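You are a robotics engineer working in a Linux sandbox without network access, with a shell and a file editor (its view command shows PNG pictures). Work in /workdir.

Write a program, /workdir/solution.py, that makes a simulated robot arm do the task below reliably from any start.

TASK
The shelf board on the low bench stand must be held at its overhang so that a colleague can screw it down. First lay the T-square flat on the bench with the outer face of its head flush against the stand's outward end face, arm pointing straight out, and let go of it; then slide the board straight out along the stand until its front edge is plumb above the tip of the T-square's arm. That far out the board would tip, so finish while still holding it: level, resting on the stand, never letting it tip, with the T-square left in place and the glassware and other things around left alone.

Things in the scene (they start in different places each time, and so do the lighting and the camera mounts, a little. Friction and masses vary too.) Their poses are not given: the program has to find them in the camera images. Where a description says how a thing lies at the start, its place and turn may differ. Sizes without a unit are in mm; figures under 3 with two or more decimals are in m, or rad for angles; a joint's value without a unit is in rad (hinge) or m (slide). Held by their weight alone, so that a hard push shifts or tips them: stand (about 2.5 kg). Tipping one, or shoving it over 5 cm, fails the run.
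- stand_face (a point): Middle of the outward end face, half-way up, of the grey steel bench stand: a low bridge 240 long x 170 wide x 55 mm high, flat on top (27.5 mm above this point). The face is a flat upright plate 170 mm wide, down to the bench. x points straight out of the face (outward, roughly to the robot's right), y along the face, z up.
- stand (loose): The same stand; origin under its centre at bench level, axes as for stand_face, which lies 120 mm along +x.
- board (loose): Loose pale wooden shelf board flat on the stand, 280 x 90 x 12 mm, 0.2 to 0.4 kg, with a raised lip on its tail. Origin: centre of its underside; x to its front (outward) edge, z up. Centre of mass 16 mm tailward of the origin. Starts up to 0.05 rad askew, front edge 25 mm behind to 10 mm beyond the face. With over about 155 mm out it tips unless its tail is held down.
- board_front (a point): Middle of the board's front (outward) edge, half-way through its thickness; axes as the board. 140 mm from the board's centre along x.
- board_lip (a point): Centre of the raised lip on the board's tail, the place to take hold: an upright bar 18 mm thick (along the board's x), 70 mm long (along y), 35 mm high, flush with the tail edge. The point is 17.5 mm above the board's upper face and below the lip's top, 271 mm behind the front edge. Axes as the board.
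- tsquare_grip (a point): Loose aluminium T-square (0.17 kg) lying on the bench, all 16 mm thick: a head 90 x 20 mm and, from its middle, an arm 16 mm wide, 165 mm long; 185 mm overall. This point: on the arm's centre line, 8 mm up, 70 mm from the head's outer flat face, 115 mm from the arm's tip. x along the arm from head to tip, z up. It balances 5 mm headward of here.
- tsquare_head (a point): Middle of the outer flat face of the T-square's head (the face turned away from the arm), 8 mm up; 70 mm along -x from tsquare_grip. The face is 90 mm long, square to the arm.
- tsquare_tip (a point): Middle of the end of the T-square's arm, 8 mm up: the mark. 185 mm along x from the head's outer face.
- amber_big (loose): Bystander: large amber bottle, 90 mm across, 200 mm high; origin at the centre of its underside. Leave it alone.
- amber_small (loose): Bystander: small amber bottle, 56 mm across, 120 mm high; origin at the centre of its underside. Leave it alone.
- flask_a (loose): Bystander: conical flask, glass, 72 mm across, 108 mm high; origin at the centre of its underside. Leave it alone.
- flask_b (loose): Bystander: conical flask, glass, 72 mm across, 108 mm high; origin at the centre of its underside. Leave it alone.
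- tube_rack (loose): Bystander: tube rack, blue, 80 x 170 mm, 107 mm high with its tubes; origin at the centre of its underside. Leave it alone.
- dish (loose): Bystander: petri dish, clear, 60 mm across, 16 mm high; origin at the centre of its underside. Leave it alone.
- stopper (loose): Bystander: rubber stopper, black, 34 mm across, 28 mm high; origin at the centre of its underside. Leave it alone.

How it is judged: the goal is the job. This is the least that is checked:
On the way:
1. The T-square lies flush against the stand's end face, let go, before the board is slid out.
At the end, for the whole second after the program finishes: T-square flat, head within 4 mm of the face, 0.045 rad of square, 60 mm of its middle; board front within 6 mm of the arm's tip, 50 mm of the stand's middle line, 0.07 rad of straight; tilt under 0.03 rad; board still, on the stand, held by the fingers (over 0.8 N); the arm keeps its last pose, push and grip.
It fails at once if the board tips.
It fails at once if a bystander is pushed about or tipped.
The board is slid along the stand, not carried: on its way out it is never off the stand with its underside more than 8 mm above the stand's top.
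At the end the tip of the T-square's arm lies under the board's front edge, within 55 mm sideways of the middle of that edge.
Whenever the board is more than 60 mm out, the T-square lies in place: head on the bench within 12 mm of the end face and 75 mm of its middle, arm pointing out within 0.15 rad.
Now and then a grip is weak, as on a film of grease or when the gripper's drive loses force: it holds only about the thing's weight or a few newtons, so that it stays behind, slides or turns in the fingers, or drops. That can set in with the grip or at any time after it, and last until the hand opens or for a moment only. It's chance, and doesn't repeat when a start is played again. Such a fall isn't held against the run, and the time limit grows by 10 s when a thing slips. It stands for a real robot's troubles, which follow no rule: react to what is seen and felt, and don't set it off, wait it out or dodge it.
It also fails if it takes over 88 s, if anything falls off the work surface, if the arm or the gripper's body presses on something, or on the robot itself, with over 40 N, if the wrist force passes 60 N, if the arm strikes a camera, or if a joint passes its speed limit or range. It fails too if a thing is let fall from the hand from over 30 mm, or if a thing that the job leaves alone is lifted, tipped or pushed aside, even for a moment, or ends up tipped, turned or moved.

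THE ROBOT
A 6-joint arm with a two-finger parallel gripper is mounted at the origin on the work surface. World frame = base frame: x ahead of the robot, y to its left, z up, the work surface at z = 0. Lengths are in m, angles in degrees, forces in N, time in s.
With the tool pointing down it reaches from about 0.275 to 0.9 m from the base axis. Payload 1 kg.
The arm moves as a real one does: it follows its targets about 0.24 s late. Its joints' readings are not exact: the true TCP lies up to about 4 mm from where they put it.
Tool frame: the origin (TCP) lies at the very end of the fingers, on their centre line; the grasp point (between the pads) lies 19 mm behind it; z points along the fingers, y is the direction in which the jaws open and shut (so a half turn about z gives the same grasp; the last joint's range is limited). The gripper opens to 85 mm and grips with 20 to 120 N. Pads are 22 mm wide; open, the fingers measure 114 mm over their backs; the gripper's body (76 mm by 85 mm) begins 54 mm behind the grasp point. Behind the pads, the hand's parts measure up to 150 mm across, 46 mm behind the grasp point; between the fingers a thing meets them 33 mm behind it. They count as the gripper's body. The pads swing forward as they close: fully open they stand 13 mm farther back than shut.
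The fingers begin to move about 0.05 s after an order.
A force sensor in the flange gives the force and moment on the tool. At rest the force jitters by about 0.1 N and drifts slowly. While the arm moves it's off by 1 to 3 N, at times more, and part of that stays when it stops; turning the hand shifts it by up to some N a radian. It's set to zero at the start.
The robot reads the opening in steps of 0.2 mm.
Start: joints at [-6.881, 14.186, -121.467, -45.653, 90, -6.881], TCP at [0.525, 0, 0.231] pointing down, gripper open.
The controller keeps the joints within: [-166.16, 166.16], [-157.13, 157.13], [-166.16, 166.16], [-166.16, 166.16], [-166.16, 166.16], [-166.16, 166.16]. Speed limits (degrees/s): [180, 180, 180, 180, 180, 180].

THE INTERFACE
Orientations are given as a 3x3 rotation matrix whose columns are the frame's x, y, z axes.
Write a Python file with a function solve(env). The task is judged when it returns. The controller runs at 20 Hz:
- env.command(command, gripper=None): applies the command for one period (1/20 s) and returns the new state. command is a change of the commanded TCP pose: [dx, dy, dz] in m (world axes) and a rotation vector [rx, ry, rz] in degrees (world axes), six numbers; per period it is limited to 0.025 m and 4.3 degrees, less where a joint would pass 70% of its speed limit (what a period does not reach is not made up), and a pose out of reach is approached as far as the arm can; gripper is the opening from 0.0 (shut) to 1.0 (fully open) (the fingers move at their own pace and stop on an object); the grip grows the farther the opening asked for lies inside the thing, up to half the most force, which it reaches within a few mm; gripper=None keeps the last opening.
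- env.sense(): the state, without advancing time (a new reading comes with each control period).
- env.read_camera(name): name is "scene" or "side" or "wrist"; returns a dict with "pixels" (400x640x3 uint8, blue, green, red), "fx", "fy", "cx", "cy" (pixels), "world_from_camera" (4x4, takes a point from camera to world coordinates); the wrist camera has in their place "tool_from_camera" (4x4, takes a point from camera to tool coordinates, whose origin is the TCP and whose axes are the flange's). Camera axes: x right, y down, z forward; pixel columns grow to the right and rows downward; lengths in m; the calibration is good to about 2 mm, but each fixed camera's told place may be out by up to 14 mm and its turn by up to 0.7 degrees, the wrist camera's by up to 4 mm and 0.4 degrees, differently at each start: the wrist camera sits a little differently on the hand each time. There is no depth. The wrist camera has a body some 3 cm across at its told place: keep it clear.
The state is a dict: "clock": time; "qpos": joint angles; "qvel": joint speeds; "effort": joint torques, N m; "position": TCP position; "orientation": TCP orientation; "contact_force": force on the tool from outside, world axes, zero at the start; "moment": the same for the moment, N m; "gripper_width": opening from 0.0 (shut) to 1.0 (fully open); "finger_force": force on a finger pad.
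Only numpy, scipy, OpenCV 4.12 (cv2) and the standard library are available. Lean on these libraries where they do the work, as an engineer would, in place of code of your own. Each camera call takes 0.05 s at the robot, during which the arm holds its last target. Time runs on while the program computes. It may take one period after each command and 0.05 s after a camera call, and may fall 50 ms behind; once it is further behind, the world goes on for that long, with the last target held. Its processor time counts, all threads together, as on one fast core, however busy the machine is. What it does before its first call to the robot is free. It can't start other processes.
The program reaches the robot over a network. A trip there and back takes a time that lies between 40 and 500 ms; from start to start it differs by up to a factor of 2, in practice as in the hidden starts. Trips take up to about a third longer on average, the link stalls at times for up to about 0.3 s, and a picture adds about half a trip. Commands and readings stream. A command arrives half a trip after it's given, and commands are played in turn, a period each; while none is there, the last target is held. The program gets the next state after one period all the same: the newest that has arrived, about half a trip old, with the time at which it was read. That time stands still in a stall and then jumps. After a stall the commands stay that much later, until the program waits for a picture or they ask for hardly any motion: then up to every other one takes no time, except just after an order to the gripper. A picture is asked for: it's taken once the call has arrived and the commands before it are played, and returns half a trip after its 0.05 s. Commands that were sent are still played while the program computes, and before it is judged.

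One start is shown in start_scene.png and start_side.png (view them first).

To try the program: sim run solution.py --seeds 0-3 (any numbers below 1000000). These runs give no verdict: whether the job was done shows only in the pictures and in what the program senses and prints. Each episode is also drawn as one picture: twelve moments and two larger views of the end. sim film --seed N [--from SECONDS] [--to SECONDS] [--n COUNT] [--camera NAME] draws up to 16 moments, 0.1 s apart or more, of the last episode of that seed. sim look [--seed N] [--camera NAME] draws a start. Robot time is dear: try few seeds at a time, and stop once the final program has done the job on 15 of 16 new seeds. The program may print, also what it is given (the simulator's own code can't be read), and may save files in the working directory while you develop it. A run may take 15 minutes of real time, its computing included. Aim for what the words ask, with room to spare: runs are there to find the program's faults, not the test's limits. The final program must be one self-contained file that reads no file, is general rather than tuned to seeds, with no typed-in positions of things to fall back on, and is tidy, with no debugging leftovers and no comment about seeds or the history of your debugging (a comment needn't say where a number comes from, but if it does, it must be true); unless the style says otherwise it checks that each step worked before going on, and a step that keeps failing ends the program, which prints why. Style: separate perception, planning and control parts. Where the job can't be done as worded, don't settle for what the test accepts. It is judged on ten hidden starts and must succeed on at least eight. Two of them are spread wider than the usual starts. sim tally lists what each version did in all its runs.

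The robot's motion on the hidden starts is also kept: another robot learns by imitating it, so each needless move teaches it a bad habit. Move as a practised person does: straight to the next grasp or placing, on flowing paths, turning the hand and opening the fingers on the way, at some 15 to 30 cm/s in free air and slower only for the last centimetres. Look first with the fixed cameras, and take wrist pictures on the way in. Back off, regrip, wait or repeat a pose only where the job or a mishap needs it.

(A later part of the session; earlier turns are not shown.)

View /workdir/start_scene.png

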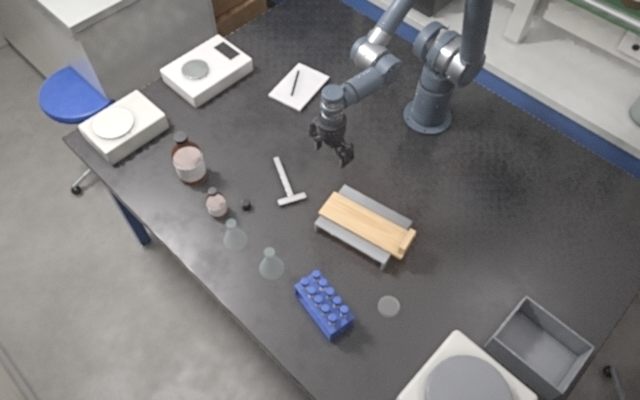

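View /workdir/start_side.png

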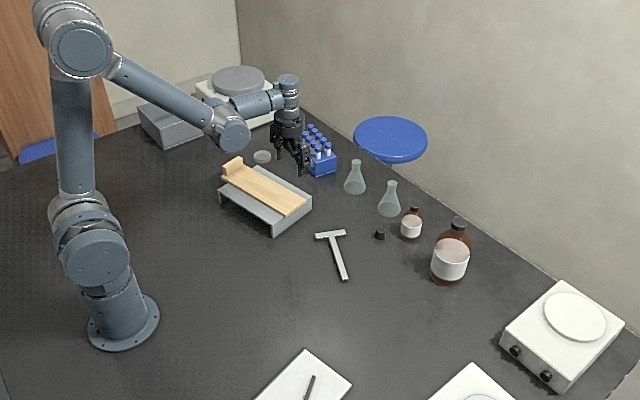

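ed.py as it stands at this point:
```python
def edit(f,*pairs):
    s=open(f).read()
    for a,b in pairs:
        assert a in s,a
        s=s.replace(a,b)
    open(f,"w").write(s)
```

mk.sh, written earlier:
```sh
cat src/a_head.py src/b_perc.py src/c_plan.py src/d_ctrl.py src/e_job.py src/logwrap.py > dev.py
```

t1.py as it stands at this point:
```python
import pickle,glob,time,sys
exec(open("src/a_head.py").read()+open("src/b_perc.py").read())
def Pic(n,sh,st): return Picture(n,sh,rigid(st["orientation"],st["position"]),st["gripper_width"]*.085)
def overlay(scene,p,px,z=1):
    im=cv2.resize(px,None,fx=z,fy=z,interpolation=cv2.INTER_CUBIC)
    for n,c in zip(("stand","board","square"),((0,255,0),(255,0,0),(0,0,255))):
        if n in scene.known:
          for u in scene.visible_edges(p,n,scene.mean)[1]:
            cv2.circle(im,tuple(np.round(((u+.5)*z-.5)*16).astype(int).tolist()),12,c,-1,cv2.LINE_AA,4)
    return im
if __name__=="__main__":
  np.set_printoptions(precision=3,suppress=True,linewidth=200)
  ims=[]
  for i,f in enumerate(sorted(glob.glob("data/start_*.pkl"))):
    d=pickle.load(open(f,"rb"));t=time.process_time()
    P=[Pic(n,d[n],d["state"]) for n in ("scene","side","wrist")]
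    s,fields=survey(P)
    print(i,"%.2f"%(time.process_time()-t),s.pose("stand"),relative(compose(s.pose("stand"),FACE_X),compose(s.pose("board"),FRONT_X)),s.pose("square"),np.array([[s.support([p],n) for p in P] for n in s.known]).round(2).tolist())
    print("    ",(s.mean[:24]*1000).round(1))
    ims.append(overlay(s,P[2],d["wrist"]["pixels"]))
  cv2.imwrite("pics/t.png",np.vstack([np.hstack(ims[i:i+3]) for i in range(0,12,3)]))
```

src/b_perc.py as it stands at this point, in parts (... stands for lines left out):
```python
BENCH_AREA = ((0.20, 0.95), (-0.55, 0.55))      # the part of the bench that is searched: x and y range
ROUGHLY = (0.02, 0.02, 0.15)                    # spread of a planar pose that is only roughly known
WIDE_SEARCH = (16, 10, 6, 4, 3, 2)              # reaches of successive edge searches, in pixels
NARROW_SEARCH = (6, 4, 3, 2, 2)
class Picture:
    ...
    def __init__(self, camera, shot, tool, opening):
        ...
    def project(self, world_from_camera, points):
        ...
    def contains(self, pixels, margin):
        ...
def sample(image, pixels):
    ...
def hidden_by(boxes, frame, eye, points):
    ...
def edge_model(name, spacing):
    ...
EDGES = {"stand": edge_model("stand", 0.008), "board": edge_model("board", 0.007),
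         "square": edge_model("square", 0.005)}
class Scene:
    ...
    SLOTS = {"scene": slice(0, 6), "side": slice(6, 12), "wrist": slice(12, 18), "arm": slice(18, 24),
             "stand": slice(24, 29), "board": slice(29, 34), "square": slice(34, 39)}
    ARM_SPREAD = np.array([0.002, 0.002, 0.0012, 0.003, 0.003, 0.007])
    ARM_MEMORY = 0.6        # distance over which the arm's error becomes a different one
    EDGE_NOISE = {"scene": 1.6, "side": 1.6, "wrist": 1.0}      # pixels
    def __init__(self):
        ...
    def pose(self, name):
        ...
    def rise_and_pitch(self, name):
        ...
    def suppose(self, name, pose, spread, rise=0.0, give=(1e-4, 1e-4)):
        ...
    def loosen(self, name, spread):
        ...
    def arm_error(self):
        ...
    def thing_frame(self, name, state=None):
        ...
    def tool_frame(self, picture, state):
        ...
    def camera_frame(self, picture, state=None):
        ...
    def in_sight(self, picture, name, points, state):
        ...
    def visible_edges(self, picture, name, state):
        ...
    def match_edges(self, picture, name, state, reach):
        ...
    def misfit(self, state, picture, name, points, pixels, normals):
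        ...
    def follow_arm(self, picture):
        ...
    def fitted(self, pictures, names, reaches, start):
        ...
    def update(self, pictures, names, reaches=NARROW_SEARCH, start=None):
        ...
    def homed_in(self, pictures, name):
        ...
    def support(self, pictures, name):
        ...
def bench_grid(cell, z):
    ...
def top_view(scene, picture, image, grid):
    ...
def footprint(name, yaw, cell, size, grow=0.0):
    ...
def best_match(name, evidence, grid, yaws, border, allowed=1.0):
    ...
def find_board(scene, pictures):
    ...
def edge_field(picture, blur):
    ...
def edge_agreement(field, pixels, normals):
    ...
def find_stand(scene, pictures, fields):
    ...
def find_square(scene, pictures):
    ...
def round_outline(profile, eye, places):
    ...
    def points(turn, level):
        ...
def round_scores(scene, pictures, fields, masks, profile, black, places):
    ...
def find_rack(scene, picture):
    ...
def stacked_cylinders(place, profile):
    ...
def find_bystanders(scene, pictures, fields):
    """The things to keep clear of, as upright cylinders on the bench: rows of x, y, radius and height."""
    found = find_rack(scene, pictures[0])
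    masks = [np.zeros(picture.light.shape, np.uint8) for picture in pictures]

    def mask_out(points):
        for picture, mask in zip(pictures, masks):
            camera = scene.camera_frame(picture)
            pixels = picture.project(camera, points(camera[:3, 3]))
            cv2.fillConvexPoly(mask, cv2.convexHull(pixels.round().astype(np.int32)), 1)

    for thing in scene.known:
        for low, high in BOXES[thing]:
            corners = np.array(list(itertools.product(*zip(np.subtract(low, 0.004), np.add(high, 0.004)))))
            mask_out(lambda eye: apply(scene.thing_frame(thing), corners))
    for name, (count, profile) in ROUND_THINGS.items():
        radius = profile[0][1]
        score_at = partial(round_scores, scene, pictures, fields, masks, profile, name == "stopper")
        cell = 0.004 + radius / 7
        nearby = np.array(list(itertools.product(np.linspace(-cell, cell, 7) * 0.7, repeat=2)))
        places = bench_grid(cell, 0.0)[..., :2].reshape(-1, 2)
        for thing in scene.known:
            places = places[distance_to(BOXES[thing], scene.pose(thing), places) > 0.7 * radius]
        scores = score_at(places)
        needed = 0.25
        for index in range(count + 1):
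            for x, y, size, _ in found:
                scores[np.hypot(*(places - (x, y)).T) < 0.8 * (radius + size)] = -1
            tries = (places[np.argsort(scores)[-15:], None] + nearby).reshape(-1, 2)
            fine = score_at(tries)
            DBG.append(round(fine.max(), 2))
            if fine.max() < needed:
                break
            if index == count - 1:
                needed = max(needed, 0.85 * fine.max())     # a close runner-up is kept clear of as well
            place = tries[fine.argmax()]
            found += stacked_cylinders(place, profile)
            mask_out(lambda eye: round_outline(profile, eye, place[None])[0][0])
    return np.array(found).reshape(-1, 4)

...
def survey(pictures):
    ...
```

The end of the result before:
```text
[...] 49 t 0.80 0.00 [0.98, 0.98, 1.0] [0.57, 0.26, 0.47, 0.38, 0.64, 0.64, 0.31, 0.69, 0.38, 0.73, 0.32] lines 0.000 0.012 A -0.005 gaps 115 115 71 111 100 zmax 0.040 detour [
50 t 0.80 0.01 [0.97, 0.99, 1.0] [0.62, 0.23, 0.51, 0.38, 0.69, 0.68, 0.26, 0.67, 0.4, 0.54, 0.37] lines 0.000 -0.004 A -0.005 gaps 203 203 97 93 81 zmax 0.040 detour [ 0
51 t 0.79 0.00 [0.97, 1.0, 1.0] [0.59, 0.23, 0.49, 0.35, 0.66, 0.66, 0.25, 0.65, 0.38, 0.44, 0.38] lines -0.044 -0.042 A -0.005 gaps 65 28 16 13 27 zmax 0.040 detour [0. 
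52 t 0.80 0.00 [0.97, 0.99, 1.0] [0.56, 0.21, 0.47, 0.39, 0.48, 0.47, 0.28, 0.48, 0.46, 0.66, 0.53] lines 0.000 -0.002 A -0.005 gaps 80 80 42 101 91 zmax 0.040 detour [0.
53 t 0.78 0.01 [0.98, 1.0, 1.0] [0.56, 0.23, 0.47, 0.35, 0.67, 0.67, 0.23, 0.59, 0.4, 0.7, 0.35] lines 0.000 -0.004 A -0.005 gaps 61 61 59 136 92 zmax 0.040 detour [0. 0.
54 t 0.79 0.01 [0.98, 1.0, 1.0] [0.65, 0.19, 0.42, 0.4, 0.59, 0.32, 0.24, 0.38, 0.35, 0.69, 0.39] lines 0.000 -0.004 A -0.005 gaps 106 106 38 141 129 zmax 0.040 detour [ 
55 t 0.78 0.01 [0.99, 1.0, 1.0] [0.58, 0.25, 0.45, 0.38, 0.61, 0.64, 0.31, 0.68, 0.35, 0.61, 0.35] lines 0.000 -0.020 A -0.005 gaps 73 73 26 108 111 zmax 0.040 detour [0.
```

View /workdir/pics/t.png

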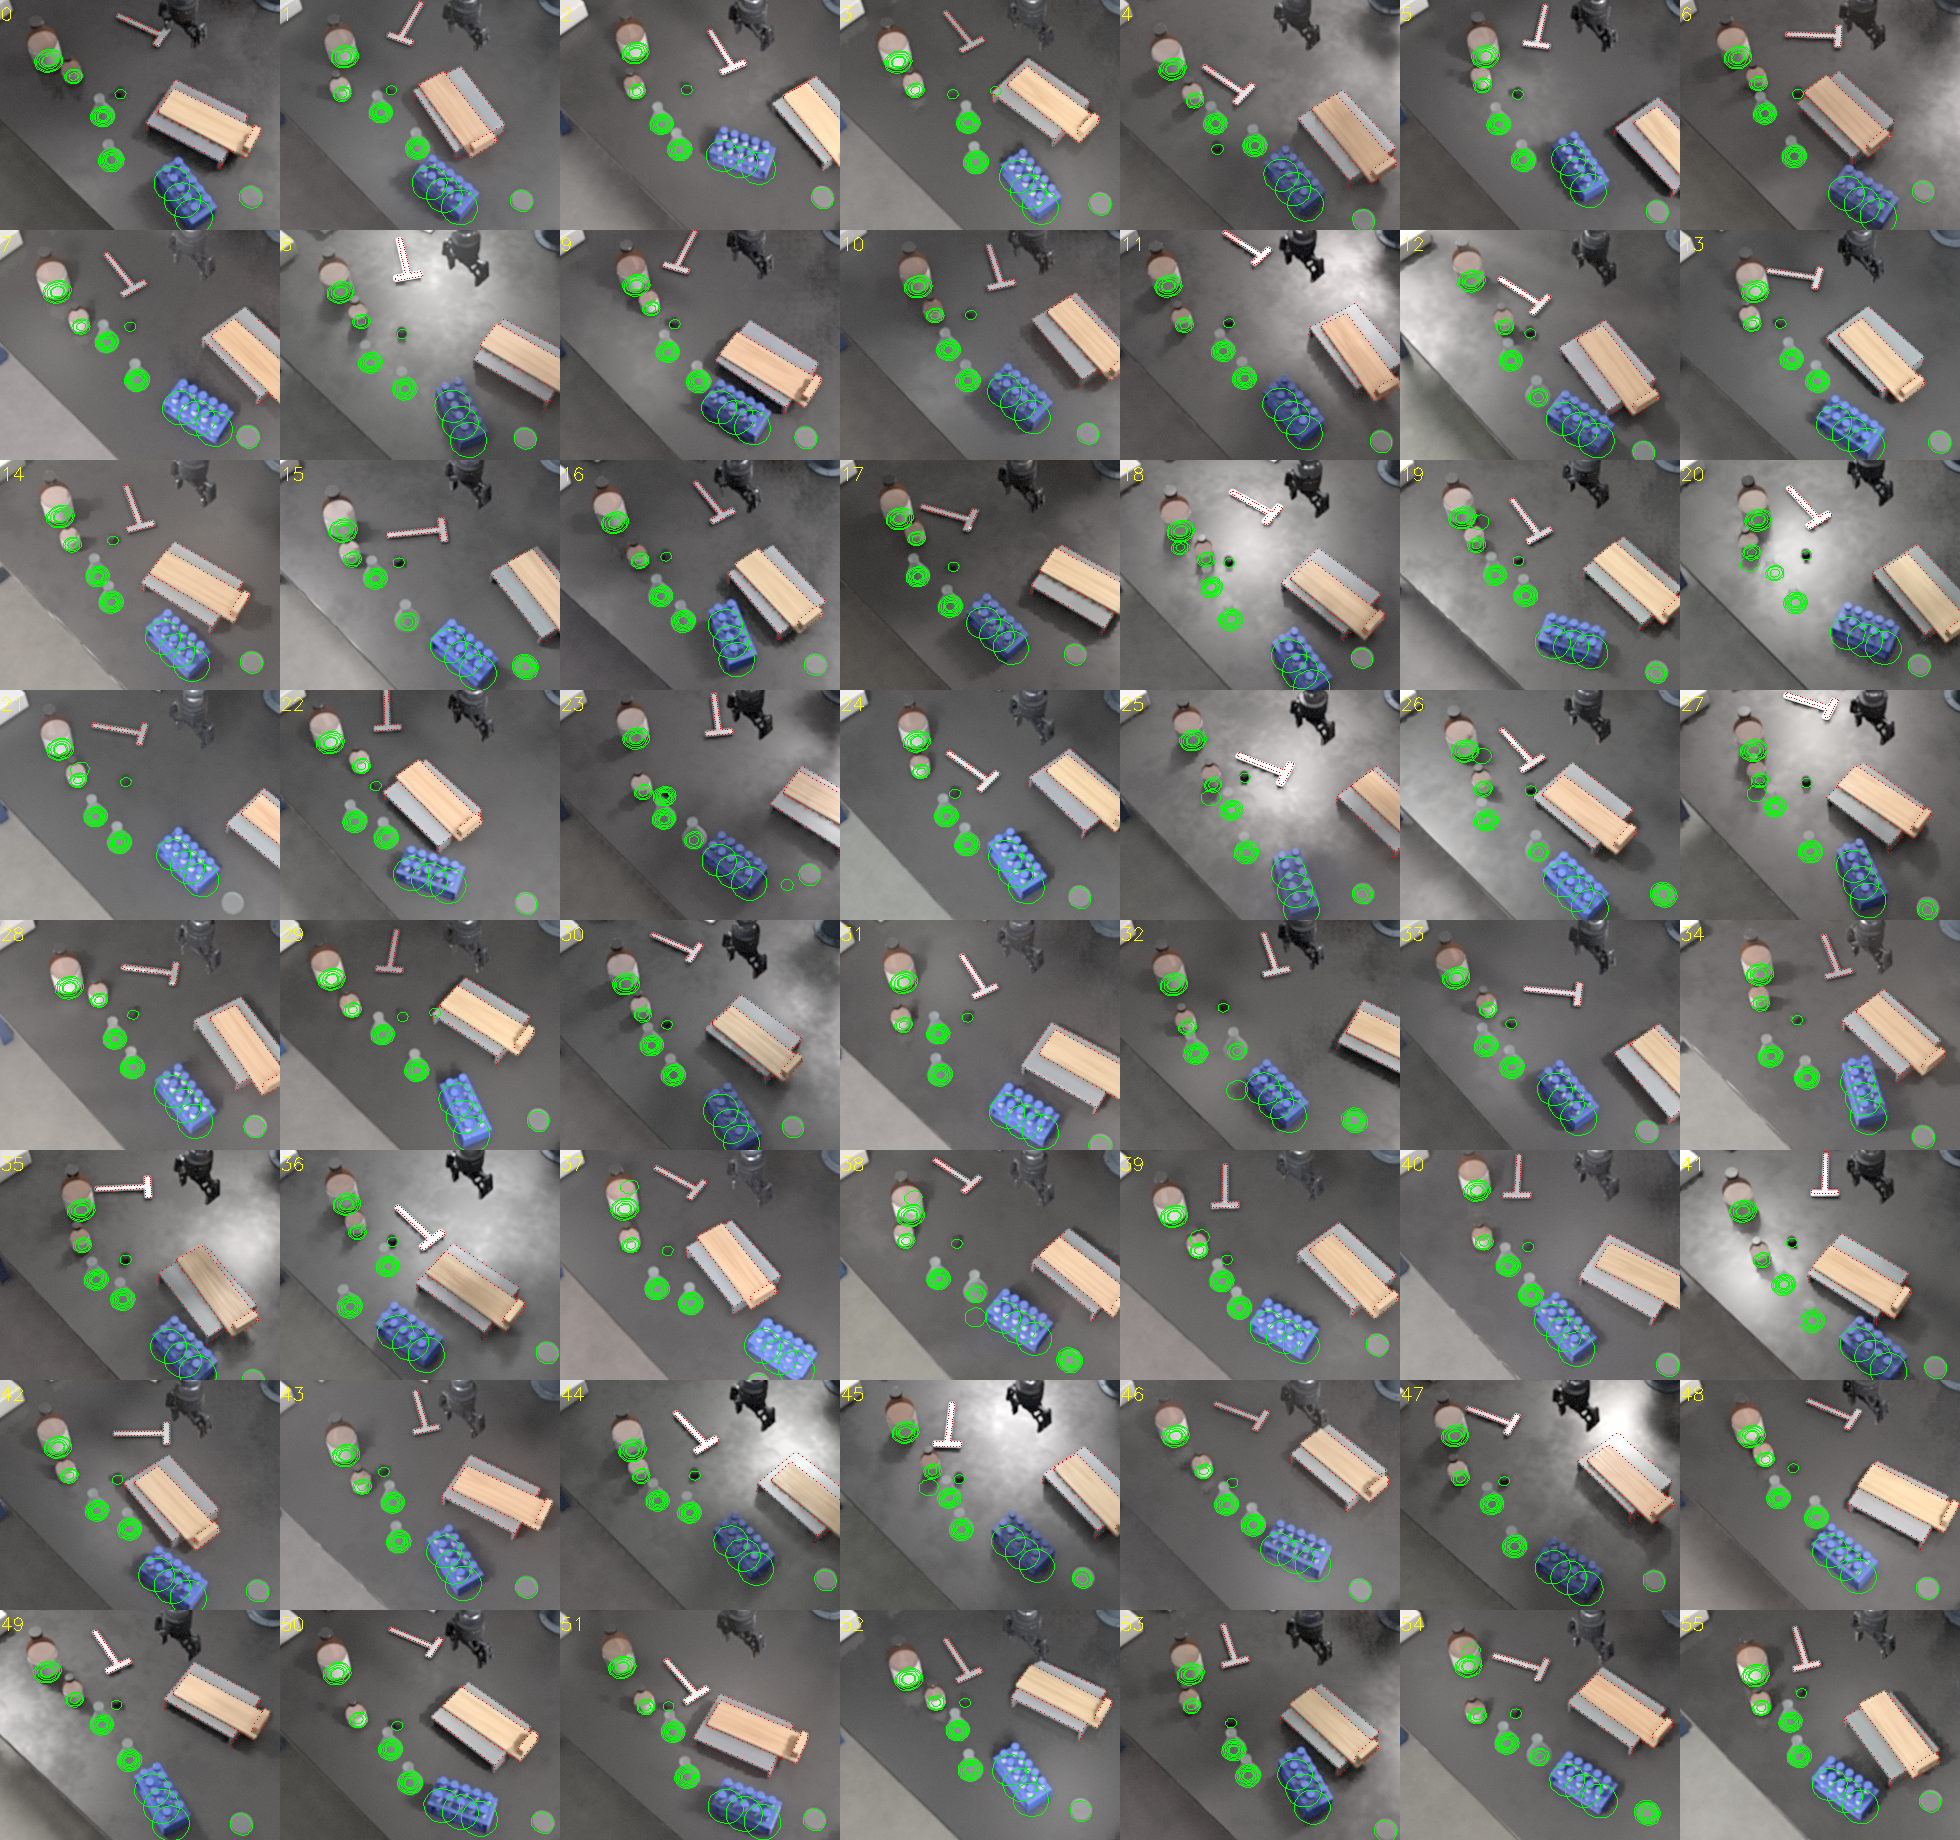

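```bash
cd /workdir; python3 - <<'E'
from ed import edit
import re
s=open("src/a_head.py").read()
d=re.search(r'    "amber_small": \(\d.*\n',s).group(0)
s=s.replace(d,"").replace('    "dish"',d+'    "dish"')
open("src/a_head.py","w").write(s)
edit("src/b_perc.py",("places) > 0.7 * radius]","places) > radius + 0.006]"),
("        needed = 0.25\n        for index in range(count + 1):\n","        needed = 0.5 if name == \"dish\" else 0.28\n        for _ in range(count + black):\n"),
('''            if index == count - 1:
                needed = max(needed, 0.85 * fine.max())     # a close runner-up is kept clear of as well
''','''            if black:
                needed = 0.85 * fine.max()      # a shadow can look much the same, so avoid a close runner-up too
'''),('''        radius = profile[0][1]
        score_at = partial(round_scores, scene, pictures, fields, masks, profile, name == "stopper")''','''        radius, black = profile[0][1], name == "stopper"
        score_at = partial(round_scores, scene, pictures, fields, masks, profile, black)'''))
E
OMP_NUM_THREADS=1 python3 t6.py | cut -c1-130; sh mk.sh
```

View /workdir/pics/t.png

```text
0 t 0.85 0.01 [0.97, 1.0, 1.0] [0.62, 0.7, 0.64, 0.51, 0.64, 0.62, 0.4] lines -0.036 -0.006 A -0.005 gaps 166 186 23 23 35 zmax 0.
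1 t 0.81 0.01 [0.97, 1.0, 1.0] [0.62, 0.7, 0.65, 0.51, 0.7, 0.45, 0.36] lines 0.000 0.020 A -0.005 gaps 126 126 63 69 57 zmax 0.04
2 t 0.77 0.00 [0.9, 0.99, 1.0] [0.57, 0.66, 0.63, 0.51, 0.6, 0.67, 0.35] lines 0.000 0.000 A -0.005 gaps 121 106 101 173 128 zmax 
3 t 0.78 0.00 [0.97, 1.0, 1.0] [0.58, 0.49, 0.5, 0.51, 0.58, 0.61, 0.51] lines 0.000 -0.008 A -0.005 gaps 134 134 93 93 82 zmax 0.
4 t 0.79 0.01 [0.89, 1.0, 1.0] [0.58, 0.7, 0.69, 0.5, 0.53, 0.61, 0.32] lines 0.000 -0.010 A -0.005 gaps 45 45 47 141 121 zmax 0.0
5 t 0.82 0.01 [0.9, 0.97, 1.0] [0.6, 0.66, 0.66, 0.45, 0.71, 0.61, 0.45] lines 0.000 -0.010 A -0.005 gaps 106 106 82 140 131 zmax 
6 t 0.83 0.01 [1.0, 1.0, 1.0] [0.58, 0.71, 0.65, 0.56, 0.65, 0.57, 0.34] lines -0.030 0.000 B 0.005 gaps 137 137 16 28 21 zmax 0.0
7 t 0.89 0.01 [0.89, 1.0, 1.0] [0.66, 0.54, 0.45, 0.48, 0.72, 0.65, 0.4] lines 0.000 0.018 A -0.005 gaps 124 122 63 182 136 zmax 0
8 t 0.94 0.01 [0.91, 0.99, 1.0] [0.51, 0.51, 0.5, 0.45, 0.68, 0.66, 0.39] lines 0.000 -0.006 A -0.005 gaps 140 140 88 100 118 zmax
9 t 0.91 0.01 [1.0, 0.94, 1.0] [0.53, 0.67, 0.64, 0.54, 0.72, 0.59, 0.35] lines -0.010 0.020 A -0.005 gaps 80 75 22 26 75 zmax 0.0
10 t 0.91 0.01 [0.93, 0.97, 1.0] [0.63, 0.67, 0.63, 0.56, 0.63, 0.63, 0.32] lines 0.000 -0.012 A -0.005 gaps 124 118 85 166 155 zm
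11 t 0.90 0.01 [0.9, 0.98, 1.0] [0.64, 0.66, 0.66, 0.49, 0.72, 0.58, 0.36] lines 0.000 0.010 A -0.005 gaps 186 208 181 226 172 zma
12 t 0.90 0.01 [0.98, 0.97, 1.0] [0.51, 0.65, 0.5, 0.41, 0.73, 0.6, 0.35] lines 0.000 -0.016 A -0.005 gaps 44 39 28 68 58 zmax 0.0
13 t 0.89 0.01 [0.98, 1.0, 1.0] [0.56, 0.67, 0.61, 0.48, 0.6, 0.61, 0.38] lines 0.000 0.010 A -0.005 gaps 74 74 30 112 104 zmax 0.
14 t 0.93 0.03 [0.98, 0.98, 1.0] [0.54, 0.58, 0.61, 0.49, 0.76, 0.68, 0.3] lines 0.040 0.010 A -0.005 gaps 84 57 18 21 35 zmax 0.0
15 t 0.92 0.01 [0.9, 1.0, 1.0] [0.56, 0.64, 0.62, 0.42, 0.74, 0.65, 0.38] lines 0.000 -0.016 A -0.005 gaps 87 73 68 225 190 zmax 0
16 t 0.90 0.01 [0.95, 0.97, 1.0] [0.61, 0.69, 0.68, 0.52, 0.63, 0.67, 0.38] lines 0.000 0.010 A -0.005 gaps 174 177 140 123 92 zma
17 t 0.91 0.01 [1.0, 1.0, 1.0] [0.58, 0.7, 0.66, 0.58, 0.69, 0.6, 0.4] lines 0.000 -0.014 A -0.005 gaps 70 70 30 128 134 zmax 0.04
18 t 0.91 0.01 [1.0, 0.98, 1.0] [0.57, 0.39, 0.35, 0.37, 0.81, 0.68, 0.34] lines 0.000 0.014 A -0.005 gaps 159 161 93 94 113 zmax 
19 t 0.92 0.01 [0.89, 0.98, 1.0] [0.57, 0.6, 0.55, 0.44, 0.69, 0.66, 0.37] lines 0.000 0.000 A -0.005 gaps 91 76 46 165 152 zmax 0
20 t 0.90 0.01 [0.9, 0.99, 1.0] [0.63, 0.47, 0.42, 0.33, 0.51, 0.72, 0.35] lines 0.000 0.008 A -0.005 gaps 76 76 63 170 104 zmax 0
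21 t 0.91 0.01 [1.0, 1.0, 1.0] [0.53, 0.42, 0.41, 0.51, 0.6, 0.73, 0.34] lines 0.000 -0.012 A -0.005 gaps 122 125 86 150 141 zmax 
22 t 0.89 0.01 [1.0, 0.99, 1.0] [0.58, 0.69, 0.67, 0.51, 0.65, 0.52, 0.38] lines -0.020 -0.032 A -0.005 gaps 114 105 29 30 28 zmax
23 t 0.90 0.01 [1.0, 1.0, 1.0] [0.59, 0.74, 0.73, 0.49, 0.67, 0.58, 0.36] lines 0.000 -0.012 A -0.005 gaps 181 181 186 204 195 zma
24 t 0.92 0.01 [0.99, 1.0, 1.0] [0.58, 0.6, 0.56, 0.46, 0.69, 0.78, 0.47] lines 0.000 -0.012 A -0.005 gaps 84 28 32 222 210 zmax 0
25 t 0.94 0.01 [0.98, 1.0, 1.0] [0.52, 0.52, 0.46, 0.39, 0.66, 0.68, 0.31] lines 0.000 -0.014 A -0.005 gaps 84 29 34 230 212 zmax 
26 t 0.92 0.01 [0.95, 1.0, 1.0] [0.58, 0.6, 0.35, 0.35, 0.68, 0.76, 0.35] lines -0.024 0.006 A -0.005 gaps 92 90 16 26 25 zmax 0.0
27 t 0.92 0.01 [0.97, 1.0, 1.0] [0.52, 0.54, 0.48, 0.43, 0.76, 0.68, 0.34] lines 0.000 -0.008 A -0.005 gaps 172 183 25 28 28 zmax 
28 t 0.90 0.01 [0.9, 0.99, 1.0] [0.65, 0.46, 0.42, 0.54, 0.74, 0.62, 0.42] lines 0.000 -0.004 A -0.005 gaps 118 108 107 173 153 zm
29 t 0.88 0.01 [0.97, 1.0, 1.0] [0.59, 0.6, 0.44, 0.51, 0.59, 0.55, 0.54] lines -0.038 -0.008 A -0.005 gaps 118 118 25 24 31 zmax 
30 t 0.86 0.01 [0.97, 1.0, 1.0] [0.59, 0.71, 0.67, 0.5, 0.76, 0.67, 0.3] lines 0.000 0.016 A -0.005 gaps 135 136 91 83 73 zmax 0.0
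31 t 0.85 0.01 [0.9, 1.0, 1.0] [0.64, 0.56, 0.49, 0.45, 0.72, 0.69, 0.44] lines 0.000 -0.016 A -0.005 gaps 95 84 17 42 105 zmax 0.
32 t 0.84 0.01 [0.97, 1.0, 1.0] [0.59, 0.62, 0.44, 0.46, 0.66, 0.78, 0.41] lines 0.000 0.004 A -0.005 gaps 172 175 152 204 201 zma
33 t 0.77 0.01 [0.9, 0.99, 1.0] [0.62, 0.63, 0.55, 0.59, 0.7, 0.64, 0.39] lines 0.000 -0.012 A -0.005 gaps 144 129 99 177 170 zmax
34 t 0.77 0.00 [0.99, 0.99, 1.0] [0.58, 0.68, 0.67, 0.46, 0.56, 0.55, 0.35] lines 0.000 -0.010 A -0.005 gaps 148 148 107 114 97 zm
35 t 0.76 0.01 [1.0, 1.0, 1.0] [0.61, 0.65, 0.64, 0.44, 0.73, 0.78, 0.35] lines 0.000 -0.026 B 0.005 gaps 48 35 34 78 68 zmax 0.04
36 t 0.79 0.00 [1.0, 1.0, 1.0] [0.55, 0.56, 0.51, 0.45, 0.69, 0.65, 0.33] lines -0.040 -0.020 A -0.005 gaps 83 28 16 13 46 zmax 0.
37 t 0.80 0.00 [0.97, 1.0, 1.0] [0.55, 0.5, 0.47, 0.49, 0.42, 0.72, 0.34] lines 0.000 -0.006 A -0.005 gaps 119 119 59 60 48 zmax 0
38 t 0.79 0.01 [0.94, 0.99, 1.0] [0.54, 0.5, 0.46, 0.45, 0.62, 0.62, 0.38] lines 0.000 0.008 A -0.005 gaps 118 119 119 157 143 zma
39 t 0.78 0.01 [0.9, 1.0, 1.0] [0.6, 0.46, 0.47, 0.54, 0.7, 0.73, 0.38] lines 0.000 0.008 A -0.005 gaps 89 89 77 198 159 zmax 0.04
40 t 0.82 0.01 [0.98, 1.0, 1.0] [0.59, 0.62, 0.59, 0.46, 0.54, 0.75, 0.36] lines 0.000 -0.010 A -0.005 gaps 37 37 29 34 98 zmax 0.
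41 t 0.79 0.01 [0.89, 0.97, 0.83] [0.57, 0.5, 0.41, 0.5, 0.61, 0.53, 0.41] lines -0.040 -0.010 A -0.005 gaps 185 192 16 15 28 zmax
42 t 0.80 0.01 [1.0, 1.0, 1.0] [0.58, 0.64, 0.62, 0.56, 0.67, 0.52, 0.33] lines 0.000 0.016 B 0.005 gaps 142 131 17 28 24 zmax 0.0
43 t 0.87 0.01 [0.99, 1.0, 1.0] [0.6, 0.63, 0.66, 0.45, 0.69, 0.63, 0.33] lines 0.000 0.008 A -0.005 gaps 169 182 52 61 82 zmax 0.
44 t 0.83 0.01 [0.93, 1.0, 1.0] [0.53, 0.64, 0.61, 0.46, 0.75, 0.65, 0.39] lines 0.000 0.006 A -0.005 gaps 102 93 52 157 149 zmax 
45 t 0.84 0.01 [0.89, 1.0, 1.0] [0.55, 0.53, 0.55, 0.43, 0.76, 0.52, 0.4] lines 0.000 0.004 A -0.005 gaps 47 47 49 212 177 zmax 0.
46 t 0.84 0.01 [0.97, 0.99, 1.0] [0.56, 0.69, 0.67, 0.49, 0.61, 0.47, 0.34] lines 0.000 -0.004 A -0.005 gaps 150 155 125 203 191 z
47 t 0.82 0.01 [0.97, 0.99, 1.0] [0.6, 0.67, 0.67, 0.45, 0.73, 0.59, 0.39] lines 0.000 0.018 A -0.005 gaps 62 62 56 230 209 zmax 0
48 t 0.85 0.01 [0.97, 0.99, 1.0] [0.52, 0.67, 0.62, 0.57, 0.61, 0.7, 0.33] lines 0.000 -0.018 A -0.005 gaps 173 180 21 38 57 zmax 
49 t 0.81 0.01 [0.98, 0.98, 1.0] [0.57, 0.64, 0.64, 0.47, 0.69, 0.73, 0.32] lines 0.000 0.012 A -0.005 gaps 115 115 71 111 100 zma
50 t 0.80 0.01 [0.97, 0.99, 1.0] [0.62, 0.69, 0.68, 0.51, 0.67, 0.54, 0.37] lines 0.000 -0.004 A -0.005 gaps 203 203 97 93 81 zmax
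51 t 0.78 0.01 [0.97, 1.0, 1.0] [0.59, 0.66, 0.66, 0.49, 0.65, 0.44, 0.38] lines -0.044 -0.042 A -0.005 gaps 65 28 16 13 27 zmax 0
52 t 0.79 0.00 [0.97, 0.99, 1.0] [0.56, 0.48, 0.47, 0.47, 0.48, 0.66, 0.42] lines 0.000 -0.002 A -0.005 gaps 80 80 42 101 91 zmax 
53 t 0.77 0.01 [0.98, 1.0, 1.0] [0.56, 0.67, 0.67, 0.47, 0.59, 0.7, 0.35] lines 0.000 -0.004 A -0.005 gaps 61 61 59 136 92 zmax 0.
54 t 0.75 0.00 [0.98, 1.0, 1.0] [0.65, 0.63, 0.59, 0.42, 0.7, 0.69, 0.39] lines 0.000 -0.004 A -0.005 gaps 106 106 38 141 129 zmax
55 t 0.78 0.01 [0.99, 1.0, 1.0] [0.58, 0.61, 0.64, 0.45, 0.68, 0.61, 0.35] lines 0.000 -0.020 A -0.005 gaps 73 73 26 108 111 zmax
```

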